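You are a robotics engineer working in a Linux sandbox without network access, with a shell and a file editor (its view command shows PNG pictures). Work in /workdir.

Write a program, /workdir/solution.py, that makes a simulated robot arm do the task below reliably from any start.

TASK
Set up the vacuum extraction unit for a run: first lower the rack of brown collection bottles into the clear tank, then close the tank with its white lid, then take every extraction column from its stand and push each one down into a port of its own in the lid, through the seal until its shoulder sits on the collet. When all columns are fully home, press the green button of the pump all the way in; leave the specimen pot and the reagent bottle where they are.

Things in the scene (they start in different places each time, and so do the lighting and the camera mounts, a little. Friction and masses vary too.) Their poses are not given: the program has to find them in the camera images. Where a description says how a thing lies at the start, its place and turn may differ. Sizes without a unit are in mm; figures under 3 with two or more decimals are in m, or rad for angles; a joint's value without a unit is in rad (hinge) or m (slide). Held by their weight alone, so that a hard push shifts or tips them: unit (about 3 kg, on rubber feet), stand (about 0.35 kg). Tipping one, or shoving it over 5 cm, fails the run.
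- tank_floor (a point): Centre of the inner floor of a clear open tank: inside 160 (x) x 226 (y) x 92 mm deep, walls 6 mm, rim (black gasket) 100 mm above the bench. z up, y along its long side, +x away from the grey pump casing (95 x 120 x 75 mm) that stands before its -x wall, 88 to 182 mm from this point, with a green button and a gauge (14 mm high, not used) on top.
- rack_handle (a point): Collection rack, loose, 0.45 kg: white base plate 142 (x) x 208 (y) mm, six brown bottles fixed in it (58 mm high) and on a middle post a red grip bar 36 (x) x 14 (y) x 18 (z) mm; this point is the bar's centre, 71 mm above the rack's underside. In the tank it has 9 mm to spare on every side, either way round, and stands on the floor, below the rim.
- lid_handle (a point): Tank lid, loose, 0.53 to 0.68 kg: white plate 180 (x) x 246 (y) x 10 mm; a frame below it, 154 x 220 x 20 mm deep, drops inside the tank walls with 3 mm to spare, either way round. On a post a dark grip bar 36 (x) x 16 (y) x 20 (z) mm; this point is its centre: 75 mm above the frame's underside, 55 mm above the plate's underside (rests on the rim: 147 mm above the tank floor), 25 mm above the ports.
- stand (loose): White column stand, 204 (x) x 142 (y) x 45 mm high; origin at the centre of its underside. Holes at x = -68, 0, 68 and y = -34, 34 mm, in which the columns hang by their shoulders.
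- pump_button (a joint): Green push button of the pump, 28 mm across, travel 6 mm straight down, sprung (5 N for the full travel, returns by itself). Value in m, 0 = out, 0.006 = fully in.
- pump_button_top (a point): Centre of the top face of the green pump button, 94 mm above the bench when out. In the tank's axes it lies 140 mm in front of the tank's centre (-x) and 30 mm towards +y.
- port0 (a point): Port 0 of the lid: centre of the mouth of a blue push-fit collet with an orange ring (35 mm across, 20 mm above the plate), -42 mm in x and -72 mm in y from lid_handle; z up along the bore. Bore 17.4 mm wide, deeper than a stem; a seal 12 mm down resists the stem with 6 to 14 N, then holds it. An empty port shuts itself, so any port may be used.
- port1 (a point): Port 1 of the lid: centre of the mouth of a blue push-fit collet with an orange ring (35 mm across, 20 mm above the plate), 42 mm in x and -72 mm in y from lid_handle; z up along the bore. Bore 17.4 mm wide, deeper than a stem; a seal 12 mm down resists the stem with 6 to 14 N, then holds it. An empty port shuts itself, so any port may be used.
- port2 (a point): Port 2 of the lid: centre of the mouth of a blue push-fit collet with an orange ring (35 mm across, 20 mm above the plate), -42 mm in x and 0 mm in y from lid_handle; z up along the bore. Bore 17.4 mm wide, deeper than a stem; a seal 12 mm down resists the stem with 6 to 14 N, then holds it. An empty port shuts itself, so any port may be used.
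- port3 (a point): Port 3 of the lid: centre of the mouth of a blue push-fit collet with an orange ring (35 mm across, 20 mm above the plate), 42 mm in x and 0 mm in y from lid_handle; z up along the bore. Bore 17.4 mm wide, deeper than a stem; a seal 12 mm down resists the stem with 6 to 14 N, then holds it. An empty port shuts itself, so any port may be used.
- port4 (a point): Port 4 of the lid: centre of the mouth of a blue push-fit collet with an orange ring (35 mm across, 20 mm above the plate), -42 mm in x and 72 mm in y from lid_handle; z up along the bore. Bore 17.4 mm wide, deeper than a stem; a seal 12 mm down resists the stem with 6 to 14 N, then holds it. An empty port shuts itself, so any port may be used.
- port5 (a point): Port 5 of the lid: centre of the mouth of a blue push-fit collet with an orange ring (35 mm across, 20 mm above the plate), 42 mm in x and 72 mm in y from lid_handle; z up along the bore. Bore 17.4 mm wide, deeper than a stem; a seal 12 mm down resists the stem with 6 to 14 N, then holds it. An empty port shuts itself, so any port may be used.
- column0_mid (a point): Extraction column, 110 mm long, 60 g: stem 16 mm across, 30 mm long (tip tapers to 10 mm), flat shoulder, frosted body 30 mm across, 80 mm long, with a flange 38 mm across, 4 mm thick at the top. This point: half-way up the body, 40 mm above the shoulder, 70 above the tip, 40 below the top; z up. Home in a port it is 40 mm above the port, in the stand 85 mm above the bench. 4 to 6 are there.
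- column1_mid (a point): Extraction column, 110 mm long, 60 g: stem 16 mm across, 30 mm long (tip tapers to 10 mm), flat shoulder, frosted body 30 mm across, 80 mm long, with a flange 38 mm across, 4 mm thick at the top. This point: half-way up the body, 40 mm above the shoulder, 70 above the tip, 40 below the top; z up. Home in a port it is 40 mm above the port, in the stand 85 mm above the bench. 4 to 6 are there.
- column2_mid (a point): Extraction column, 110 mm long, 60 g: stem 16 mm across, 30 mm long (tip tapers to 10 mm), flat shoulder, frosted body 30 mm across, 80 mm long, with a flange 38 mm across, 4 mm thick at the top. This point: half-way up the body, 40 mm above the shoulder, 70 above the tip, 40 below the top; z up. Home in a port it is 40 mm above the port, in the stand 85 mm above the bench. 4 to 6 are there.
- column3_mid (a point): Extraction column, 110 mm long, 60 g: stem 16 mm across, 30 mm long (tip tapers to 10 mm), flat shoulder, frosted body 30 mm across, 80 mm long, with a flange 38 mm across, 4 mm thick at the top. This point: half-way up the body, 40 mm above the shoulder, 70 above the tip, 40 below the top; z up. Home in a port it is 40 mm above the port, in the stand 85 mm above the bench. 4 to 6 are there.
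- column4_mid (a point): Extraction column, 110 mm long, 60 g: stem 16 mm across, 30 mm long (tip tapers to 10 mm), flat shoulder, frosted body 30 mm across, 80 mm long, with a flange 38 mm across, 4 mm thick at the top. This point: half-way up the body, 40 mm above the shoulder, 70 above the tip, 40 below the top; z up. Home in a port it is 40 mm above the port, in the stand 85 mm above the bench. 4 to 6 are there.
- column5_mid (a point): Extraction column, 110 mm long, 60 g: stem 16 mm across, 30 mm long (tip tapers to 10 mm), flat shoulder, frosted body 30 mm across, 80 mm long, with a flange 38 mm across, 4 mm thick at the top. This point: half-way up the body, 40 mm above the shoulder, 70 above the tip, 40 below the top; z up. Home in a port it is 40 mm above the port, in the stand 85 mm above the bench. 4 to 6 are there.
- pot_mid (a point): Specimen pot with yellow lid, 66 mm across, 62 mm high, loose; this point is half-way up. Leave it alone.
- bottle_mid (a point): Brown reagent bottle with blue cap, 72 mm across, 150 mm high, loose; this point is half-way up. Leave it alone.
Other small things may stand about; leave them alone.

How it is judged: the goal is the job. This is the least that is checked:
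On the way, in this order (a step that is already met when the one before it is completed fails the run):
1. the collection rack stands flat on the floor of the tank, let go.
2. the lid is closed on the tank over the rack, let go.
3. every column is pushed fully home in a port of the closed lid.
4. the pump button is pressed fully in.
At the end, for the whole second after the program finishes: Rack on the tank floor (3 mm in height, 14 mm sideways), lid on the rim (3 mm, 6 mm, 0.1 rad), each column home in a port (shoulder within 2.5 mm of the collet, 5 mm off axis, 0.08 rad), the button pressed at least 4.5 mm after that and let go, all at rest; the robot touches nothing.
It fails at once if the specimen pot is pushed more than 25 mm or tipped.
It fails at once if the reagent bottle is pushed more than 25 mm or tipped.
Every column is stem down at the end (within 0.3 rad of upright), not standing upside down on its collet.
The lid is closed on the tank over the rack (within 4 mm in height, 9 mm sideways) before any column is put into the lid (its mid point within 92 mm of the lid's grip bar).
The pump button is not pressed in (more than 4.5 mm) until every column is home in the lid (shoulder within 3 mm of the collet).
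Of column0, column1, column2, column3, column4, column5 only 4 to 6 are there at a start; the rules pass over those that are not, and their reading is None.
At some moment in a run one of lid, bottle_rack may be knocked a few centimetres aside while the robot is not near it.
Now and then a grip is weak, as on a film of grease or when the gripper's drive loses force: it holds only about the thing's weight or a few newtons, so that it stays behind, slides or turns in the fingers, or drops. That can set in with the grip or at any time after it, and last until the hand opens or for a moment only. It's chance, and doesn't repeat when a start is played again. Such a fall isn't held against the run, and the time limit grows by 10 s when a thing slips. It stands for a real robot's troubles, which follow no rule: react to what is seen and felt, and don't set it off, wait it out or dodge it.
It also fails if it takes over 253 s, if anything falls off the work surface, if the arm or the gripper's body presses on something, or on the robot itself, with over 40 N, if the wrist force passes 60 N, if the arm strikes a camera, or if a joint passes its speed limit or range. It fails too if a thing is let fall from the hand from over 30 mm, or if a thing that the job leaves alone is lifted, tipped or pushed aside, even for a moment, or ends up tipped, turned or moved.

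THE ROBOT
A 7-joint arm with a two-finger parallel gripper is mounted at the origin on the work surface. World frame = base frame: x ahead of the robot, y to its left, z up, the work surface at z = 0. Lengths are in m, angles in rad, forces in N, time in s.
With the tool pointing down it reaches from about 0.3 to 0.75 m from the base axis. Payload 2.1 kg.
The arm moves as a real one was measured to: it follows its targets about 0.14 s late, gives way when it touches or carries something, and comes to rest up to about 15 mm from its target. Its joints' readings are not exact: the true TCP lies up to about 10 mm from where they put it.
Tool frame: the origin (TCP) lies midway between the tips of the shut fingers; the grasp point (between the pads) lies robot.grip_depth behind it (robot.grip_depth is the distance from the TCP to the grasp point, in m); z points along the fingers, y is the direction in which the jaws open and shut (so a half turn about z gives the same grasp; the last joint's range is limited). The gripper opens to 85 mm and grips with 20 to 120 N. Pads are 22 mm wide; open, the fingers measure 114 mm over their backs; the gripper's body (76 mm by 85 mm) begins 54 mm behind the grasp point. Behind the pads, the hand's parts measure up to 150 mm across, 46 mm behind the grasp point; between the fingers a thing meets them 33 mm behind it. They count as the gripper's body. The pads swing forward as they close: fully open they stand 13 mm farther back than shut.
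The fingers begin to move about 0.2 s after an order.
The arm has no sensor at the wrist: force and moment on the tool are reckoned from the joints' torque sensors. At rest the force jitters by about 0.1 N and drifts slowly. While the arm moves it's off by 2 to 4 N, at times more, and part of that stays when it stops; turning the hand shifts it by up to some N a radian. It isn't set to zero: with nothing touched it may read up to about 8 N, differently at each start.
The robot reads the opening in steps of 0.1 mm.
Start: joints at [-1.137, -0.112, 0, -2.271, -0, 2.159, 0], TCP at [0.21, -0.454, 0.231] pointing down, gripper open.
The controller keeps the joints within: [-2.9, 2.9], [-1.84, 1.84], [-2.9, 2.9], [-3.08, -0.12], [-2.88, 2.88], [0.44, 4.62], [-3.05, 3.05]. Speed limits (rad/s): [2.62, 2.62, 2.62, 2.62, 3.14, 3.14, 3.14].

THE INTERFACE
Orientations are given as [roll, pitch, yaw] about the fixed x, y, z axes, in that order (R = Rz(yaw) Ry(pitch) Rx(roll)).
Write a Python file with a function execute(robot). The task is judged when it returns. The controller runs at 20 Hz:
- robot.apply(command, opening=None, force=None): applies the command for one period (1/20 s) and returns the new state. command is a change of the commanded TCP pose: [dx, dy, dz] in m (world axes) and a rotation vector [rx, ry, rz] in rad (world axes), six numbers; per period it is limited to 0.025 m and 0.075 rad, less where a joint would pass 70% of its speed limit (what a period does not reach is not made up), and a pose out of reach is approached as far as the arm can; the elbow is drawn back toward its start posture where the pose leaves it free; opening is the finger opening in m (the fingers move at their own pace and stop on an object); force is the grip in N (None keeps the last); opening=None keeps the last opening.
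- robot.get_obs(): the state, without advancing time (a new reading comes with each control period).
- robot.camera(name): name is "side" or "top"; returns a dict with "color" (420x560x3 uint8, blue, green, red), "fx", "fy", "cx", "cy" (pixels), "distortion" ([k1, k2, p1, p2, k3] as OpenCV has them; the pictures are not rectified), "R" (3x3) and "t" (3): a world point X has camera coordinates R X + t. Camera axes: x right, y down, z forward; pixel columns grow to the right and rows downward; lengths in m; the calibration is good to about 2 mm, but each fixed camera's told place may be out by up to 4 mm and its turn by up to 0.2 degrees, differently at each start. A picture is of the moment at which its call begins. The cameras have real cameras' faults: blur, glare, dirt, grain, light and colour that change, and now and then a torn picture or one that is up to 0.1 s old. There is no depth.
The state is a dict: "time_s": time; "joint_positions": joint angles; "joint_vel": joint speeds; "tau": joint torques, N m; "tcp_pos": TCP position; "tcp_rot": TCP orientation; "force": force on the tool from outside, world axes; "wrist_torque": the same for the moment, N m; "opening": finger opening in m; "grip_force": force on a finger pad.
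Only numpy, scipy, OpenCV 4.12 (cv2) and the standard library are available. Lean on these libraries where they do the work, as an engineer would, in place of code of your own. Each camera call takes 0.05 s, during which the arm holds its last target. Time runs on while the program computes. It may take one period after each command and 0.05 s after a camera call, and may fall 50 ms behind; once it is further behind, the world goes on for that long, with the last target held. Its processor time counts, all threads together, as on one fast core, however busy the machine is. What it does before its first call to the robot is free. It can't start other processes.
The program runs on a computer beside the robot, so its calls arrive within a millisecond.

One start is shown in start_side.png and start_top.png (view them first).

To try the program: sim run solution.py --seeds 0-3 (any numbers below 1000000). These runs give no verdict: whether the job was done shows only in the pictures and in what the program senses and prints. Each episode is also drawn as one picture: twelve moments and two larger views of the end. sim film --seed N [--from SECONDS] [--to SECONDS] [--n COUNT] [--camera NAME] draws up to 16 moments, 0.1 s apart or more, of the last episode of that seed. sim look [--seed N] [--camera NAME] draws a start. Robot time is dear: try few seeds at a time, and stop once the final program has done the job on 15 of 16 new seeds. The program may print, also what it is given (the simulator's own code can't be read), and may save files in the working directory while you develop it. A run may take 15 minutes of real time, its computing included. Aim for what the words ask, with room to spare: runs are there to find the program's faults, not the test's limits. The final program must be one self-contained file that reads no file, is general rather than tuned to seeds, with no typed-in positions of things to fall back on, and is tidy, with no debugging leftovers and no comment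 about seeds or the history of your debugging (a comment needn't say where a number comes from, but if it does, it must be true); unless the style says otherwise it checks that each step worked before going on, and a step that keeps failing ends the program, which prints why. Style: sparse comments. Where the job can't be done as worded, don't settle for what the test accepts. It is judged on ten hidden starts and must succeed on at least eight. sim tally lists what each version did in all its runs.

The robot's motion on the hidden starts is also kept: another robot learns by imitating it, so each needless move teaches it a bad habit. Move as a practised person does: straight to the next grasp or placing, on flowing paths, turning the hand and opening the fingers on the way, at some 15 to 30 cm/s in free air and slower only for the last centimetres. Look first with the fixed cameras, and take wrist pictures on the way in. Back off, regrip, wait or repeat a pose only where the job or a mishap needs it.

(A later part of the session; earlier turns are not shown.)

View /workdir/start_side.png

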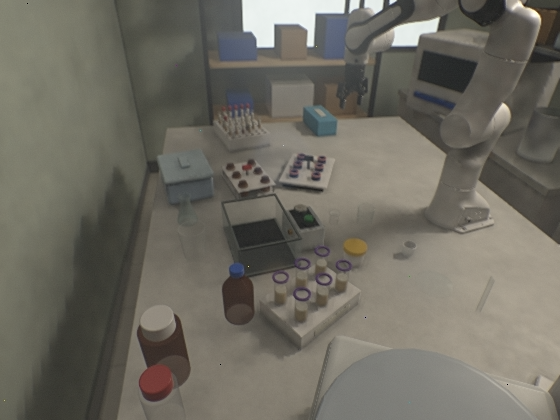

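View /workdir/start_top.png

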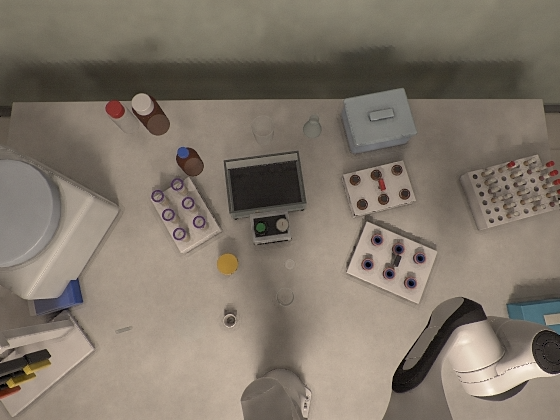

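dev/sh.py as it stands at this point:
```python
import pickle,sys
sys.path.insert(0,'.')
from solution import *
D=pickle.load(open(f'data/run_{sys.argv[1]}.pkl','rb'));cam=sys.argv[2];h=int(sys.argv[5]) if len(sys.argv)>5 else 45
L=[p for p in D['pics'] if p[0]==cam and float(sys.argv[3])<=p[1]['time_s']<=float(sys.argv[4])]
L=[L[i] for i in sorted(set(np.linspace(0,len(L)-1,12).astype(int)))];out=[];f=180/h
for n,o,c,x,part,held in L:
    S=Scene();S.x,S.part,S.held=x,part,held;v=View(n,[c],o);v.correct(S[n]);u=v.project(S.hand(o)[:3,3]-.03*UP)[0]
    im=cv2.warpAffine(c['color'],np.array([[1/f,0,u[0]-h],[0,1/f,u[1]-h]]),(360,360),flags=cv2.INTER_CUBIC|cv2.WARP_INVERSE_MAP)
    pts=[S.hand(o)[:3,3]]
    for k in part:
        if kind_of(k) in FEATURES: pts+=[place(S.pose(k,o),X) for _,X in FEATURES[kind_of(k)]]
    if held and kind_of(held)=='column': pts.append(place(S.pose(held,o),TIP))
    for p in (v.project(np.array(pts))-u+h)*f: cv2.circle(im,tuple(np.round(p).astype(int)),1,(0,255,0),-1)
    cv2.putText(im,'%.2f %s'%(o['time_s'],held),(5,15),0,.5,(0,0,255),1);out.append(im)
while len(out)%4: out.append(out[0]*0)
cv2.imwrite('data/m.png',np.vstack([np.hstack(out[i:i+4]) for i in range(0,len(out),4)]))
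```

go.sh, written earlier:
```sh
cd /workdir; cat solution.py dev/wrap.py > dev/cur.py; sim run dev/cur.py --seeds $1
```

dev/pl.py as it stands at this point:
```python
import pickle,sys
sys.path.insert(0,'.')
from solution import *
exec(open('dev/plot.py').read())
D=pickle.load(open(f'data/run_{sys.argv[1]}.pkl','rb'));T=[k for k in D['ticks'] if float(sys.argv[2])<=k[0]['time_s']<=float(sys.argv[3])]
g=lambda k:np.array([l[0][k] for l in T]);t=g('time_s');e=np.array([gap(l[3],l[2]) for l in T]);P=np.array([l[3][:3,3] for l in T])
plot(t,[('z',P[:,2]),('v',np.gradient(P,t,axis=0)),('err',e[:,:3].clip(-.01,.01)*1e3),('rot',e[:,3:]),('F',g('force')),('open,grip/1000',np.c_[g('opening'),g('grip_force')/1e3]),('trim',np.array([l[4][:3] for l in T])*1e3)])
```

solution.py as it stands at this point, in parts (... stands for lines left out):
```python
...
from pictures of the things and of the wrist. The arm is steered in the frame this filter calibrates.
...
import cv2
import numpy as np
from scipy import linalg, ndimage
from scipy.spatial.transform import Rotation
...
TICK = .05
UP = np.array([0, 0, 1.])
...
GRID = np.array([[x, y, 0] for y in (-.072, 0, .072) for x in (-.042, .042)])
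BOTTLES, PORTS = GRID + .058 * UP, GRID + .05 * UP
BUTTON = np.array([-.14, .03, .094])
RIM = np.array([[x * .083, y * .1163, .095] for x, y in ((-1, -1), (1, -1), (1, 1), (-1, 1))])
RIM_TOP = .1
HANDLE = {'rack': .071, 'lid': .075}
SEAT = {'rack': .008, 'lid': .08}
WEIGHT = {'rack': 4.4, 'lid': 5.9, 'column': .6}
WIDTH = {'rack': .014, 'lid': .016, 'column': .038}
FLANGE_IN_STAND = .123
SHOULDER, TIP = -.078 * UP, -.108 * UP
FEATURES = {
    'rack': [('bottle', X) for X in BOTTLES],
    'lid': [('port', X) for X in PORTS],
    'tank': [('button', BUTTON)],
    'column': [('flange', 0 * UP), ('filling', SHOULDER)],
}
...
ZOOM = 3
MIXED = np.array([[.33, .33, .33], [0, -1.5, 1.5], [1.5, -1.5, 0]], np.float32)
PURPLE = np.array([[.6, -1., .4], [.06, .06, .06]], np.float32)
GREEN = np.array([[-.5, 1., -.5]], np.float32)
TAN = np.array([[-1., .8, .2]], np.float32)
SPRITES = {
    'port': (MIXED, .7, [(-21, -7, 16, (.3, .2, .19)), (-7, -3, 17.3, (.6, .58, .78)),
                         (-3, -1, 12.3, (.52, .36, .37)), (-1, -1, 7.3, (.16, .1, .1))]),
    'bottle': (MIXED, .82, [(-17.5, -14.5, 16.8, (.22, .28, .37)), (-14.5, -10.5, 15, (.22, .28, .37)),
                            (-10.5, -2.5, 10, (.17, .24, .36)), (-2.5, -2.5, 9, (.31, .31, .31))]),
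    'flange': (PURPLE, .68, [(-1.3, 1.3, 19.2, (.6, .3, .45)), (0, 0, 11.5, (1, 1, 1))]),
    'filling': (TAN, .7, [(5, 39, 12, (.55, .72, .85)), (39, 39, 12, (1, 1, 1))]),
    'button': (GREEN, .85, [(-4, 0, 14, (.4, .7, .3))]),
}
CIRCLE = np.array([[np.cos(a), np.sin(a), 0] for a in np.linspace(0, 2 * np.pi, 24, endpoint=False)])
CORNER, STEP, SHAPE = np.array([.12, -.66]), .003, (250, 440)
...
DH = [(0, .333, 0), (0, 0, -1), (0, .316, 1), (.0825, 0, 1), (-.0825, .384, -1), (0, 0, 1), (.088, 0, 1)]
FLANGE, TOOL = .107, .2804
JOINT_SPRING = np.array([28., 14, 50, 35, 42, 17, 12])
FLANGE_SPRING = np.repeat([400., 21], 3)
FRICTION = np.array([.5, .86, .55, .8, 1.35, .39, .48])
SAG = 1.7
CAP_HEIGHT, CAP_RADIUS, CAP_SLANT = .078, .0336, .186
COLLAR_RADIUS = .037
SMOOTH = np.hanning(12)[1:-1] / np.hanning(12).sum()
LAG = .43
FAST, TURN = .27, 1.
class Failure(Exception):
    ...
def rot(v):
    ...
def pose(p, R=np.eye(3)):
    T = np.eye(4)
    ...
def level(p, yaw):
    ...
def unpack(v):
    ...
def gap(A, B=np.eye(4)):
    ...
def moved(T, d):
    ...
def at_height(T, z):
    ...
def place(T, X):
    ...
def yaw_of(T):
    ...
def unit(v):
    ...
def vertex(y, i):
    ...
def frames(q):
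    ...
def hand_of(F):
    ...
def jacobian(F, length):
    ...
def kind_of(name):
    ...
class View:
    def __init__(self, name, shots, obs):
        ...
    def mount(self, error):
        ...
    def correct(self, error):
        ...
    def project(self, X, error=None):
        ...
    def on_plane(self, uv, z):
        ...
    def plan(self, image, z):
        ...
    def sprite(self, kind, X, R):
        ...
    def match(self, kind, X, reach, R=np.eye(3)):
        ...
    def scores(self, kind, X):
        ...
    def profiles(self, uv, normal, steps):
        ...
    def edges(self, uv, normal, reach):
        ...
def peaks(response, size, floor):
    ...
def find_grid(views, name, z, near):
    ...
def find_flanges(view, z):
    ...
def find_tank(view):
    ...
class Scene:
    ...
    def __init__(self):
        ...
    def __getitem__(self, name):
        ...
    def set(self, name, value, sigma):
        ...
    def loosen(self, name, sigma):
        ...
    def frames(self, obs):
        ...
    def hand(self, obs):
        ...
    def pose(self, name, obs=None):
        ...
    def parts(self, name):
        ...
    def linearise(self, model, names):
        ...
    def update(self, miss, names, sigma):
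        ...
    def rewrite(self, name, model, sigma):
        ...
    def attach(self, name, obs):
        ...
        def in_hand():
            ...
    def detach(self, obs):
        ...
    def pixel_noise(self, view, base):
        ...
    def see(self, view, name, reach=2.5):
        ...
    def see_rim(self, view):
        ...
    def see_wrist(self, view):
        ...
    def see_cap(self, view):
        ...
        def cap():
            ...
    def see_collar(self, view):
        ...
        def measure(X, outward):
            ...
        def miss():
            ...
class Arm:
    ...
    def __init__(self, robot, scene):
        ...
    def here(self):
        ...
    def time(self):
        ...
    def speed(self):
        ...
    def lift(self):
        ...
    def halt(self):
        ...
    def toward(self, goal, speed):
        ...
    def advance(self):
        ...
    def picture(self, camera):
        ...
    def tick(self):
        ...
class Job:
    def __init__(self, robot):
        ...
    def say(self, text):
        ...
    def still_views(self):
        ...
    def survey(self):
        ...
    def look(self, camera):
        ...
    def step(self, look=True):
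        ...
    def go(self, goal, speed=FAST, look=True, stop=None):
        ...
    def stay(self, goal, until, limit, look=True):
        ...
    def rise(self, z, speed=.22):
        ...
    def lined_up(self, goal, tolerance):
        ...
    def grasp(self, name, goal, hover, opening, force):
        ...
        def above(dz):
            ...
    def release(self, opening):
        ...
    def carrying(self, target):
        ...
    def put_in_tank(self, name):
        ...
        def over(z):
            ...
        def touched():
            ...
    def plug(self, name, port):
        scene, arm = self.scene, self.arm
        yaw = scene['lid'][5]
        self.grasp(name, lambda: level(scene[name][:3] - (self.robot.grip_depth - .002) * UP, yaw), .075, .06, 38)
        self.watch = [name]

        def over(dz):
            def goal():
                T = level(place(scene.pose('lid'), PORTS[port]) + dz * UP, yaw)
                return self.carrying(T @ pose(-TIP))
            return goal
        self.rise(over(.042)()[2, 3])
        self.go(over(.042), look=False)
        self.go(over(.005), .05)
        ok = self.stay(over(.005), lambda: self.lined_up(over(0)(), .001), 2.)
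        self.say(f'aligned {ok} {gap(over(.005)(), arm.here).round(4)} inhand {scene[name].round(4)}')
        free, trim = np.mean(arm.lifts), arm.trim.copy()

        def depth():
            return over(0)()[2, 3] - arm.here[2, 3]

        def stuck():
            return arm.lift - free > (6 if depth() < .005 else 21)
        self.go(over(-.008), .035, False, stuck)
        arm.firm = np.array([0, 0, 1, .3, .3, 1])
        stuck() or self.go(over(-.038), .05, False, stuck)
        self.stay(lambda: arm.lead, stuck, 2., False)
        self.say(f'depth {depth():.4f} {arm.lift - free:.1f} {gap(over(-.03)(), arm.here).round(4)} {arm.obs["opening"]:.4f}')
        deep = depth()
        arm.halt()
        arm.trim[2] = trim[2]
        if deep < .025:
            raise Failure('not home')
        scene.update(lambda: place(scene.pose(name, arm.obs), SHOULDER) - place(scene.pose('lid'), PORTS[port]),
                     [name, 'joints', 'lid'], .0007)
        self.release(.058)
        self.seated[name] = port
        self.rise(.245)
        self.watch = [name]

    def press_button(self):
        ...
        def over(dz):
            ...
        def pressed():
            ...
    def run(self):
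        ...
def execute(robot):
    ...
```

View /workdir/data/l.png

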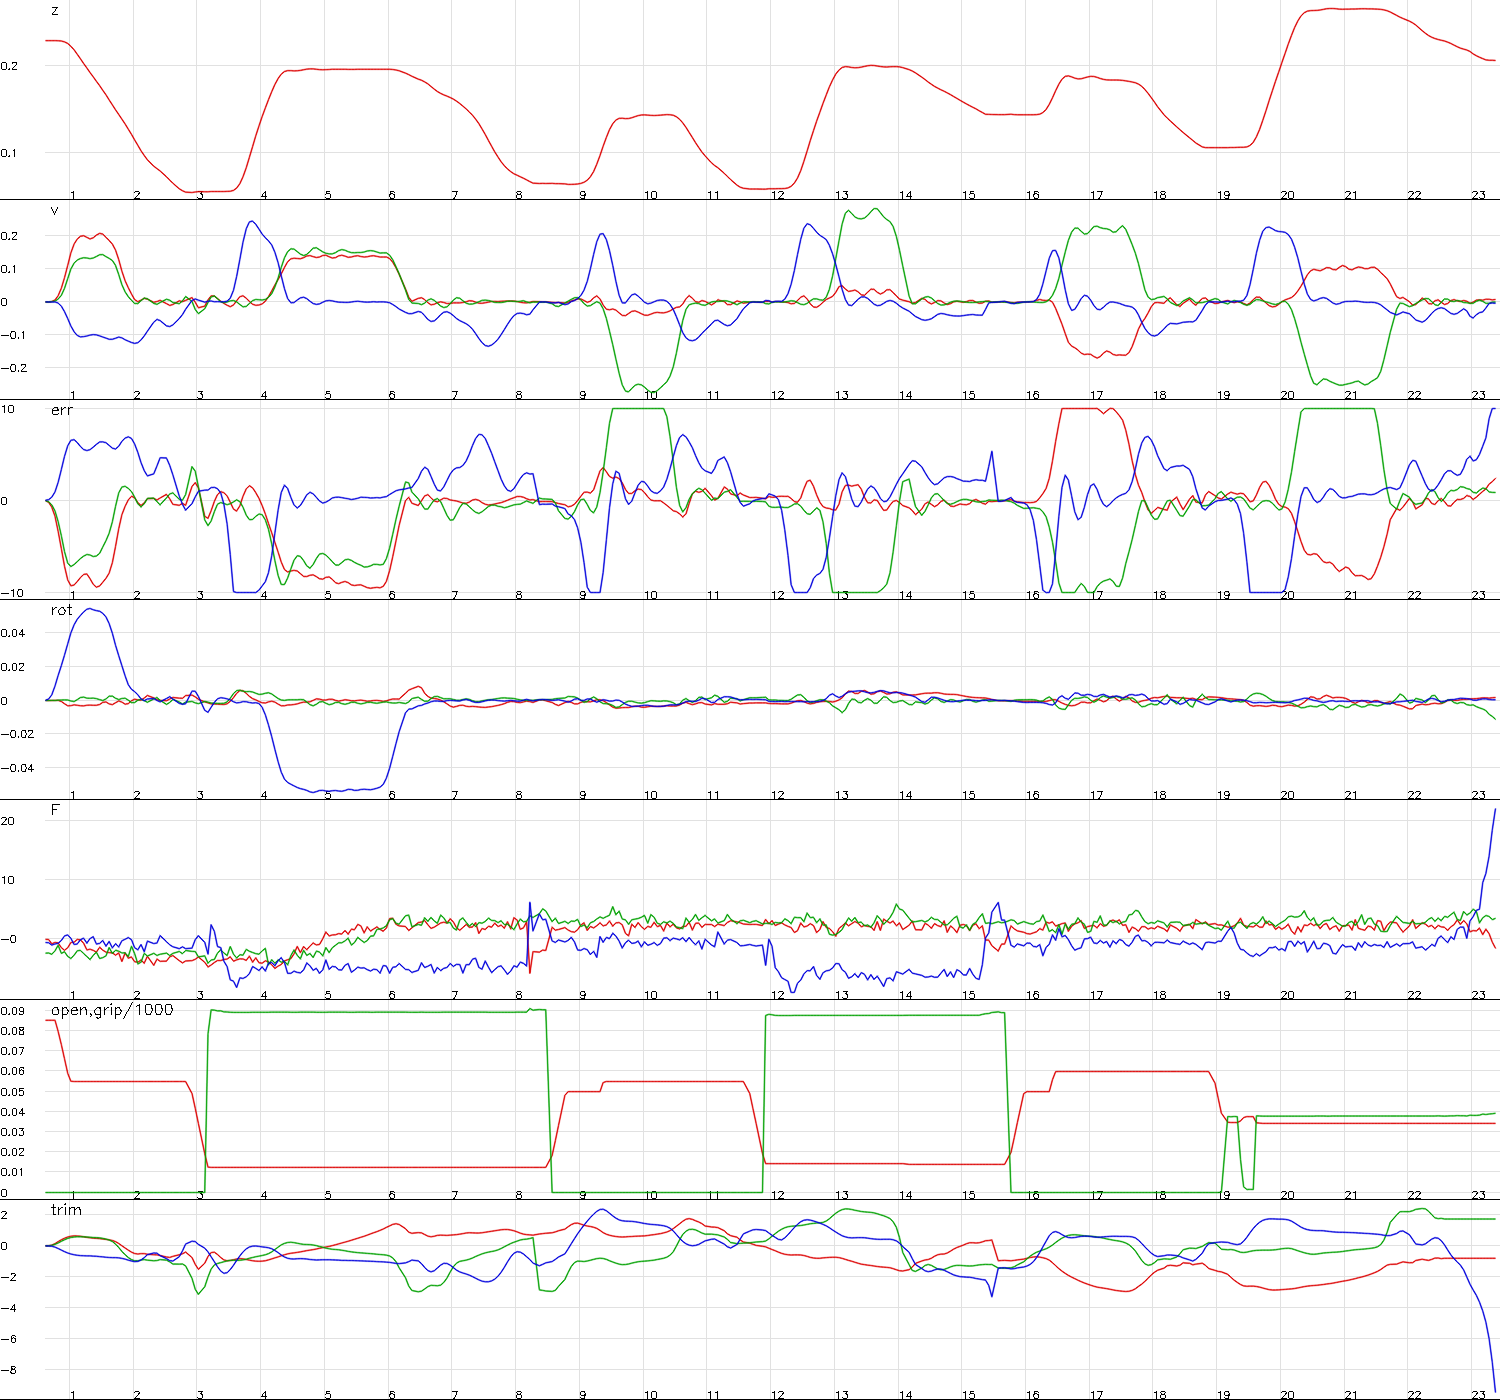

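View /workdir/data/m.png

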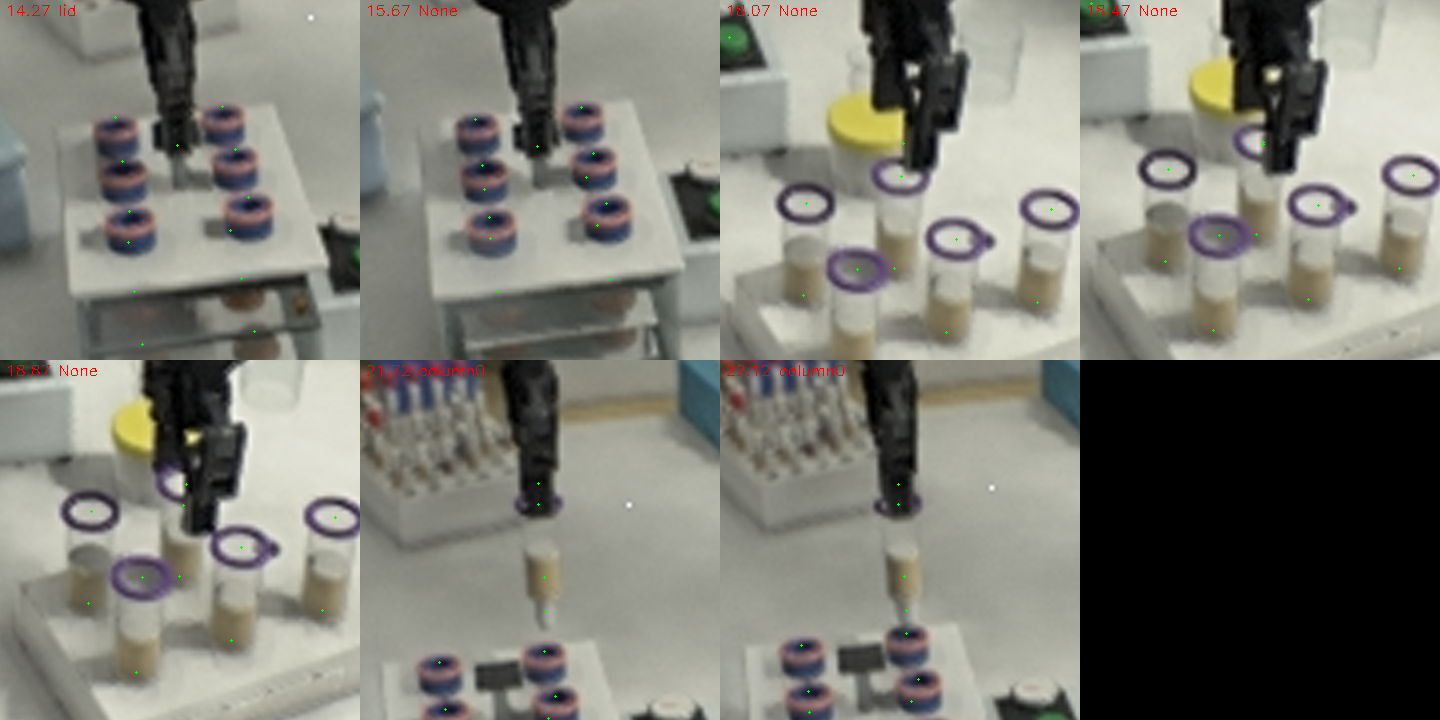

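```bash
cd /workdir; python3 - <<'E'
s=open('solution.py').read()
s=s.replace("if deep < .025:","if deep < .012:").replace("        scene.update(lambda: place(scene.pose(name, arm.obs), SHOULDER)","        scene.loosen(name, [0, 0, .002 if deep > .026 else .02, 0, 0, 0])\n        scene.update(lambda: place(scene.pose(name, arm.obs), SHOULDER)")
s=s.replace("yaw), .075, .06, 38)","yaw), .075, .06, 30)").replace("depth() < .005 else 21","depth() < .005 else 19")
open('solution.py','w').write(s)
E
time bash dev/go.sh 2-5
```

```text
seed 2: ran (63.71 s, 0.26 s of it while the program computed)
  peaks (forces smoothed over 0.04 s; joint_speed as a share of its limit): {'wrist_N': 20.59, 'joint_speed': 0.33}
  printed:
       4.3 s  grip rack 0.0125 89.9 [-0.0006  0.0004 -0.0013  0.0016  0.002  -0.0001]
       7.2 s  aligned True [-0.0008 -0.0021 -0.0177 -0.0038 -0.0016 -0.0019] inhand [-0.0003  0.     -0.0558 -0.0003  0.0022  0.    ]
       8.9 s  down 0.0016 9.1 [-0.0001  0.0003 -0.0016  0.0014  0.0001  0.0006]
      12.9 s  grip lid 0.0144 88.1 [-0.0002  0.001  -0.0009  0.0018 -0.0004  0.0015]
      15.6 s  aligned True [-0.      0.0004 -0.016  -0.0037  0.0024 -0.001 ] inhand [-0.0001 -0.     -0.0588 -0.0001 -0.0003 -0.    ]
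      16.6 s  down -0.0003 8.1 [-0.0001 -0.0001  0.0003 -0.0006  0.0011 -0.0011]
      20.1 s  grip column0 0.0353 29.6 [-0.0007 -0.0003 -0.0015 -0.0017  0.0008 -0.0008]
      23.1 s  aligned True [-0.0002  0.0002 -0.0124  0.0027  0.0031  0.0012] inhand [-0.0007 -0.      0.0153 -0.     -0.0006  0.    ]
      25.0 s  depth 0.0308 19.0 [-0.003  -0.0001  0.0008 -0.0007  0.0129  0.0002] 0.0351
      28.7 s  grip column4 0.0353 29.6 [-0.0005 -0.0004 -0.0014 -0.0015 -0.0002 -0.0007]
      31.3 s  aligned True [ 0.0006  0.0001 -0.0177  0.0046 -0.0007  0.0007] inhand [-0.0003  0.      0.0154  0.     -0.0009  0.    ]
      33.3 s  depth 0.0308 19.2 [-0.0024 -0.0006  0.0008 -0.0034  0.0109  0.0014] 0.0351
      37.2 s  grip column2 0.0353 29.7 [-0.0004 -0.0005 -0.0011 -0.0014 -0.0002 -0.0008]
      40.1 s  aligned True [ 0.0004 -0.0001 -0.0183  0.0016  0.0007 -0.0001] inhand [-0.0005 -0.      0.0156 -0.     -0.0011 -0.    ]
      42.0 s  depth 0.0306 19.6 [-0.003  -0.0003  0.0006 -0.0024  0.0131  0.0008] 0.0351
      45.7 s  grip column3 0.0353 29.6 [-0.0004 -0.0006 -0.0013 -0.0015 -0.0006 -0.0009]
      48.4 s  aligned True [-0.0003 -0.0001 -0.0187  0.0039  0.0047 -0.    ] inhand [-0.0002 -0.      0.0155 -0.     -0.0032 -0.    ]
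      50.4 s  depth 0.0307 19.3 [-0.0023 -0.0011  0.0007 -0.0051  0.0103  0.0007] 0.0351
      53.8 s  grip column1 0.0353 29.6 [-0.0003 -0.0002 -0.0011 -0.0016 -0.001  -0.0014]
      56.5 s  aligned True [ 0.0007  0.0003 -0.0155  0.0024  0.0023  0.002 ] inhand [-0.0003 -0.      0.0157 -0.     -0.0014 -0.    ]
      58.5 s  depth 0.0311 19.0 [-0.0023 -0.0007  0.0011 -0.002   0.0115  0.0005] 0.0351
      61.3 s  button [-0.0001 -0.0001 -0.0005  0.0001 -0.0017 -0.0004] 13.9
      62.4 s  done
    joints [ 0.0051  0.0025  0.0039 -0.0025 -0.0004  0.0029 -0.0014] marks [-0.0015 -0.0008 -0.0042 -0.0057]
    key -0.02590
seed 3: ran (55.23 s, 0.28 s of it while the program computed)
  peaks (forces smoothed over 0.04 s; joint_speed as a share of its limit): {'wrist_N': 20.42, 'joint_speed': 0.37}
  printed:
       4.2 s  grip rack 0.0126 90.0 [-0.0004  0.0003 -0.001   0.0007  0.0019 -0.0013]
       7.1 s  aligned True [-0.0011  0.0015 -0.0169 -0.0038 -0.0027 -0.0025] inhand [ 0.0005 -0.     -0.0547  0.0001  0.0025  0.0003]
       8.9 s  down -0.0001 7.7 [-0.0006  0.0008  0.0001  0.0023  0.0017  0.0008]
      13.1 s  grip lid 0.0143 87.8 [-0.0001 -0.0003 -0.0002  0.0005 -0.0004  0.0003]
      16.0 s  aligned True [-0.0003  0.0006 -0.0175 -0.0038 -0.0003 -0.001 ] inhand [-0.0002  0.0001 -0.0588 -0.0006  0.0005  0.0005]
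      17.2 s  down 0.0005 9.5 [-0.0001  0.0003 -0.0005  0.0026  0.0011  0.0002]
      20.6 s  grip column3 0.0353 29.6 [-0.0003 -0.0003 -0.0012 -0.0011  0.0004 -0.0013]
      23.2 s  aligned True [ 0.0001 -0.0007 -0.0195  0.0038  0.0032  0.0007] inhand [-0.      0.      0.0156  0.     -0.0012 -0.    ]
      25.2 s  depth 0.0307 19.7 [-0.0024 -0.0003  0.0007 -0.0026  0.0112  0.0018] 0.0351
      29.0 s  grip column1 0.0353 29.7 [ 0.0002 -0.001  -0.0007 -0.0015 -0.0013 -0.0021]
      31.7 s  aligned True [ 0.0005  0.0005 -0.0193  0.0035  0.0014  0.0009] inhand [ 0.0003  0.      0.0161  0.     -0.0026  0.    ]
      33.7 s  depth 0.0308 19.0 [-0.0029 -0.0013  0.0008 -0.0069  0.0118  0.0006] 0.0351
      37.2 s  grip column2 0.0353 29.7 [-0.0006 -0.0005 -0.0014 -0.0013 -0.0006 -0.0005]
      39.8 s  aligned True [ 0.0005 -0.0007 -0.0193  0.003   0.0026  0.0007] inhand [-0.0003  0.      0.0153  0.0001 -0.0019  0.    ]
      41.9 s  depth 0.0310 19.8 [-0.002  -0.0011  0.001  -0.0034  0.01    0.0015] 0.0351
      45.5 s  grip column0 0.0353 29.7 [-0.0002 -0.0004 -0.0011 -0.0015 -0.0012 -0.0022]
      48.0 s  aligned True [ 0.0008 -0.0001 -0.0178  0.0044  0.0007  0.0005] inhand [-0.0001  0.      0.0156  0.     -0.0025  0.    ]
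      49.9 s  depth 0.0308 19.0 [-0.0022 -0.0012  0.0008 -0.0054  0.0099  0.001 ] 0.0351
      52.8 s  button [-0.0003 -0.0002 -0.0014 -0.0008 -0.0015  0.0004] 15.9
      53.9 s  done
    joints [ 0.0059  0.0036  0.0026 -0.0041 -0.0007  0.002  -0.0014] marks [-0.0014 -0.0007 -0.0037 -0.0067]
    key -0.00155
seed 4: ran (56.76 s, 0.36 s of it while the program computed)
  peaks (forces smoothed over 0.04 s; joint_speed as a share of its limit): {'wrist_N': 20.94, 'joint_speed': 0.3}
  printed:
       4.1 s  grip rack 0.0125 92.0 [-0.0002  0.0004 -0.0011  0.0018  0.0012 -0.0003]
       7.1 s  aligned True [ 0.0009  0.0006 -0.014  -0.0022 -0.0021  0.0027] inhand [-0.0007  0.     -0.0561  0.      0.0016  0.0002]
       8.9 s  down -0.0001 6.9 [-0.0004  0.      0.0001  0.0014  0.0013 -0.0006]
      12.9 s  grip lid 0.0143 88.2 [-0.0006 -0.0003 -0.0004  0.0002  0.0002  0.0003]
      15.7 s  aligned True [-0.      0.0006 -0.0171 -0.0012 -0.0003 -0.0012] inhand [-0.0006  0.0001 -0.059  -0.0006  0.0011  0.0001]
      16.9 s  down 0.0003 8.1 [-0.0001  0.0003 -0.0003  0.0025  0.0007 -0.001 ]
      20.7 s  grip column2 0.0353 29.6 [-0.0006 -0.0004 -0.001  -0.0005 -0.     -0.    ]
      23.7 s  aligned True [ 0.0002  0.0005 -0.0193  0.0049  0.0016  0.0004] inhand [-0.0008  0.      0.0156  0.0001  0.0006  0.    ]
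      25.6 s  depth 0.0302 19.8 [-0.0028 -0.0011  0.0002 -0.0051  0.0125 -0.0008] 0.0351
      29.3 s  grip column3 0.0353 29.6 [-0.0003  0.0002 -0.001  -0.0008 -0.0011  0.0003]
      32.0 s  aligned True [ 0.0002  0.0003 -0.0173  0.0024  0.0014  0.0011] inhand [-0.0002 -0.      0.0158 -0.     -0.0022 -0.    ]
      34.0 s  depth 0.0310 19.4 [-0.0028 -0.0003  0.001  -0.0014  0.0125  0.0013] 0.0351
      38.0 s  grip column1 0.0353 29.6 [-0.0006 -0.0007 -0.0011 -0.0009  0.     -0.001 ]
      41.0 s  aligned True [-0.0001  0.0005 -0.0193  0.0046  0.0061  0.0008] inhand [ 0.0002 -0.      0.0157 -0.0001 -0.0052  0.    ]
      42.9 s  depth 0.0303 19.2 [-0.0027 -0.0012  0.0003 -0.0068  0.0117 -0.0002] 0.0351
      46.6 s  grip column0 0.0351 29.7 [-0.     -0.0006 -0.001  -0.0014 -0.0009  0.    ]
      49.4 s  aligned True [ 0.0002  0.0007 -0.018   0.0025  0.0033  0.001 ] inhand [ 0.0001 -0.      0.0157 -0.0001 -0.0033 -0.    ]
      51.3 s  depth 0.0307 19.2 [-0.0031 -0.0009  0.0007 -0.0042  0.0138  0.0012] 0.0351
      54.3 s  button [ 0.0002 -0.     -0.0022  0.0002 -0.0024 -0.0006] 15.9
      55.4 s  done
    joints [ 0.0021  0.0031  0.0059 -0.0058 -0.0002 -0.0002 -0.0006] marks [-0.0019 -0.0002 -0.0031 -0.0067]
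    key -0.05165
seed 5: ran (81.88 s, 0.33 s of it while the program computed)
  peaks (forces smoothed over 0.04 s; joint_speed as a share of its limit): {'wrist_N': 16.02, 'joint_speed': 0.34}
  printed:
       3.9 s  grip rack 0.0125 89.4 [-0.0004  0.0005 -0.0011  0.0023  0.0009  0.0011]
       7.0 s  aligned True [ 0.0017  0.0017 -0.0167 -0.0013 -0.0012  0.0015] inhand [-0.0018 -0.     -0.0552  0.0004  0.0019  0.0002]
       8.8 s  down -0.0004 7.6 [-0.0004  0.0003  0.0004  0.0016  0.0012 -0.001 ]
      12.9 s  grip lid 0.0143 88.4 [ 0.0003  0.     -0.0002  0.0004 -0.0012 -0.0006]
      15.8 s  aligned True [-0.0004 -0.0006 -0.019  -0.0027  0.0014  0.0035] inhand [-0.0002  0.     -0.0585  0.      0.0004 -0.    ]
      18.2 s  down -0.0079 -0.2 [-0.0001  0.0001  0.0079  0.0007 -0.0006 -0.    ]
      21.8 s  grip column0 0.0353 29.6 [-0.0006 -0.0007 -0.001  -0.002   0.0006 -0.0008]
      24.7 s  aligned True [ 0.001  -0.     -0.0178  0.0044 -0.002   0.0003] inhand [-0.0008  0.      0.0155  0.      0.0023 -0.    ]
      27.8 s  depth 0.0379 0.0 [ 0.0006 -0.0014  0.0079 -0.0029 -0.0014 -0.0008] 0.0351
      31.7 s  grip column2 0.0353 29.5 [ 0.0001 -0.0005 -0.0013 -0.0005  0.0004 -0.0003]
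      34.5 s  aligned True [ 0.0005 -0.0001 -0.0169  0.003  -0.0009  0.0001] inhand [ 0.      0.      0.0154  0.      0.0014 -0.    ]
      37.6 s  depth 0.0378 -0.3 [ 0.0005 -0.0005  0.0078 -0.0017 -0.0013  0.0002] 0.0351
      41.5 s  grip column4 0.0353 29.5 [-0.0003 -0.0007 -0.0011 -0.0011  0.0008 -0.0019]
      44.4 s  aligned True [ 0.0006  0.0001 -0.019   0.0041 -0.0016  0.0006] inhand [-0.0004  0.      0.0154  0.0001  0.0035 -0.    ]
      47.4 s  depth 0.0379 -0.6 [ 0.0008 -0.0014  0.0079 -0.0025 -0.0019 -0.0004] 0.0351
      51.3 s  grip column5 0.0353 29.5 [-0.0006 -0.0001 -0.0012 -0.0009  0.0009  0.0008]
      54.2 s  aligned True [ 0.0004  0.0005 -0.0127  0.003   0.0029  0.0012] inhand [-0.0006  0.      0.0155  0.      0.0007 -0.    ]
      57.2 s  depth 0.0379 0.1 [ 0.0012 -0.0003  0.0079 -0.0019 -0.0017 -0.0001] 0.0350
      61.0 s  grip column3 0.0353 29.6 [-0.0004 -0.0006 -0.0013 -0.001   0.0007 -0.0013]
      63.8 s  aligned True [ 0.0009 -0.0001 -0.0177  0.0039 -0.0026  0.0007] inhand [-0.0005  0.      0.0153  0.      0.0032 -0.    ]
      66.8 s  depth 0.0379 -0.5 [ 0.001  -0.0012  0.0079 -0.0022 -0.002  -0.0019] 0.0351
      70.7 s  grip column1 0.0353 29.4 [-0.0004 -0.0001 -0.0014 -0.0004  0.0003 -0.0006]
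      73.4 s  aligned True [ 0.0003  0.0008 -0.0149  0.0029  0.0003  0.0018] inhand [-0.0006  0.      0.0152  0.0001  0.0026 -0.    ]
      76.5 s  depth 0.0376 3.0 [ 0.     -0.0025  0.0076 -0.0048 -0.0009 -0.0005] 0.0351
      79.4 s  button [ 0.      0.     -0.0019 -0.0005 -0.0028 -0.0011] 12.4
      80.5 s  done
    joints [ 0.0024  0.0036  0.0057 -0.0047  0.001   0.0012  0.0005] marks [-0.0011  0.0003 -0.0043 -0.0061]
    key -0.00681
seed 2 drawn, picture: /workdir/pics/film_22_2.png
seed 3 drawn, picture: /workdir/pics/film_22_3.png
seed 4 drawn, picture: /workdir/pics/film_22_4.png
seed 5 drawn, picture: /workdir/pics/film_22_5.png
4 run

real	5m42.165s
user	0m0.047s
sys	0m0.016s
```

View /workdir/pics/film_22_5.png

View /workdir/pics/film_22_2.png

```bash
cd /workdir; sed -i 's/e=np.array(\[gap(l\[3\],l\[2\]) for l in T\])/e=np.array([gap(l[3],l[2]) for l in T])/' dev/pl.py; python3 dev/pl.py -0.00681 9 22; cp data/l.png data/l2.png;  python3 dev/pl.py -0.02590 27 43; python3 dev/sh.py -0.02590 side 28 58 
```

View /workdir/data/l2.png

View /workdir/data/l.png

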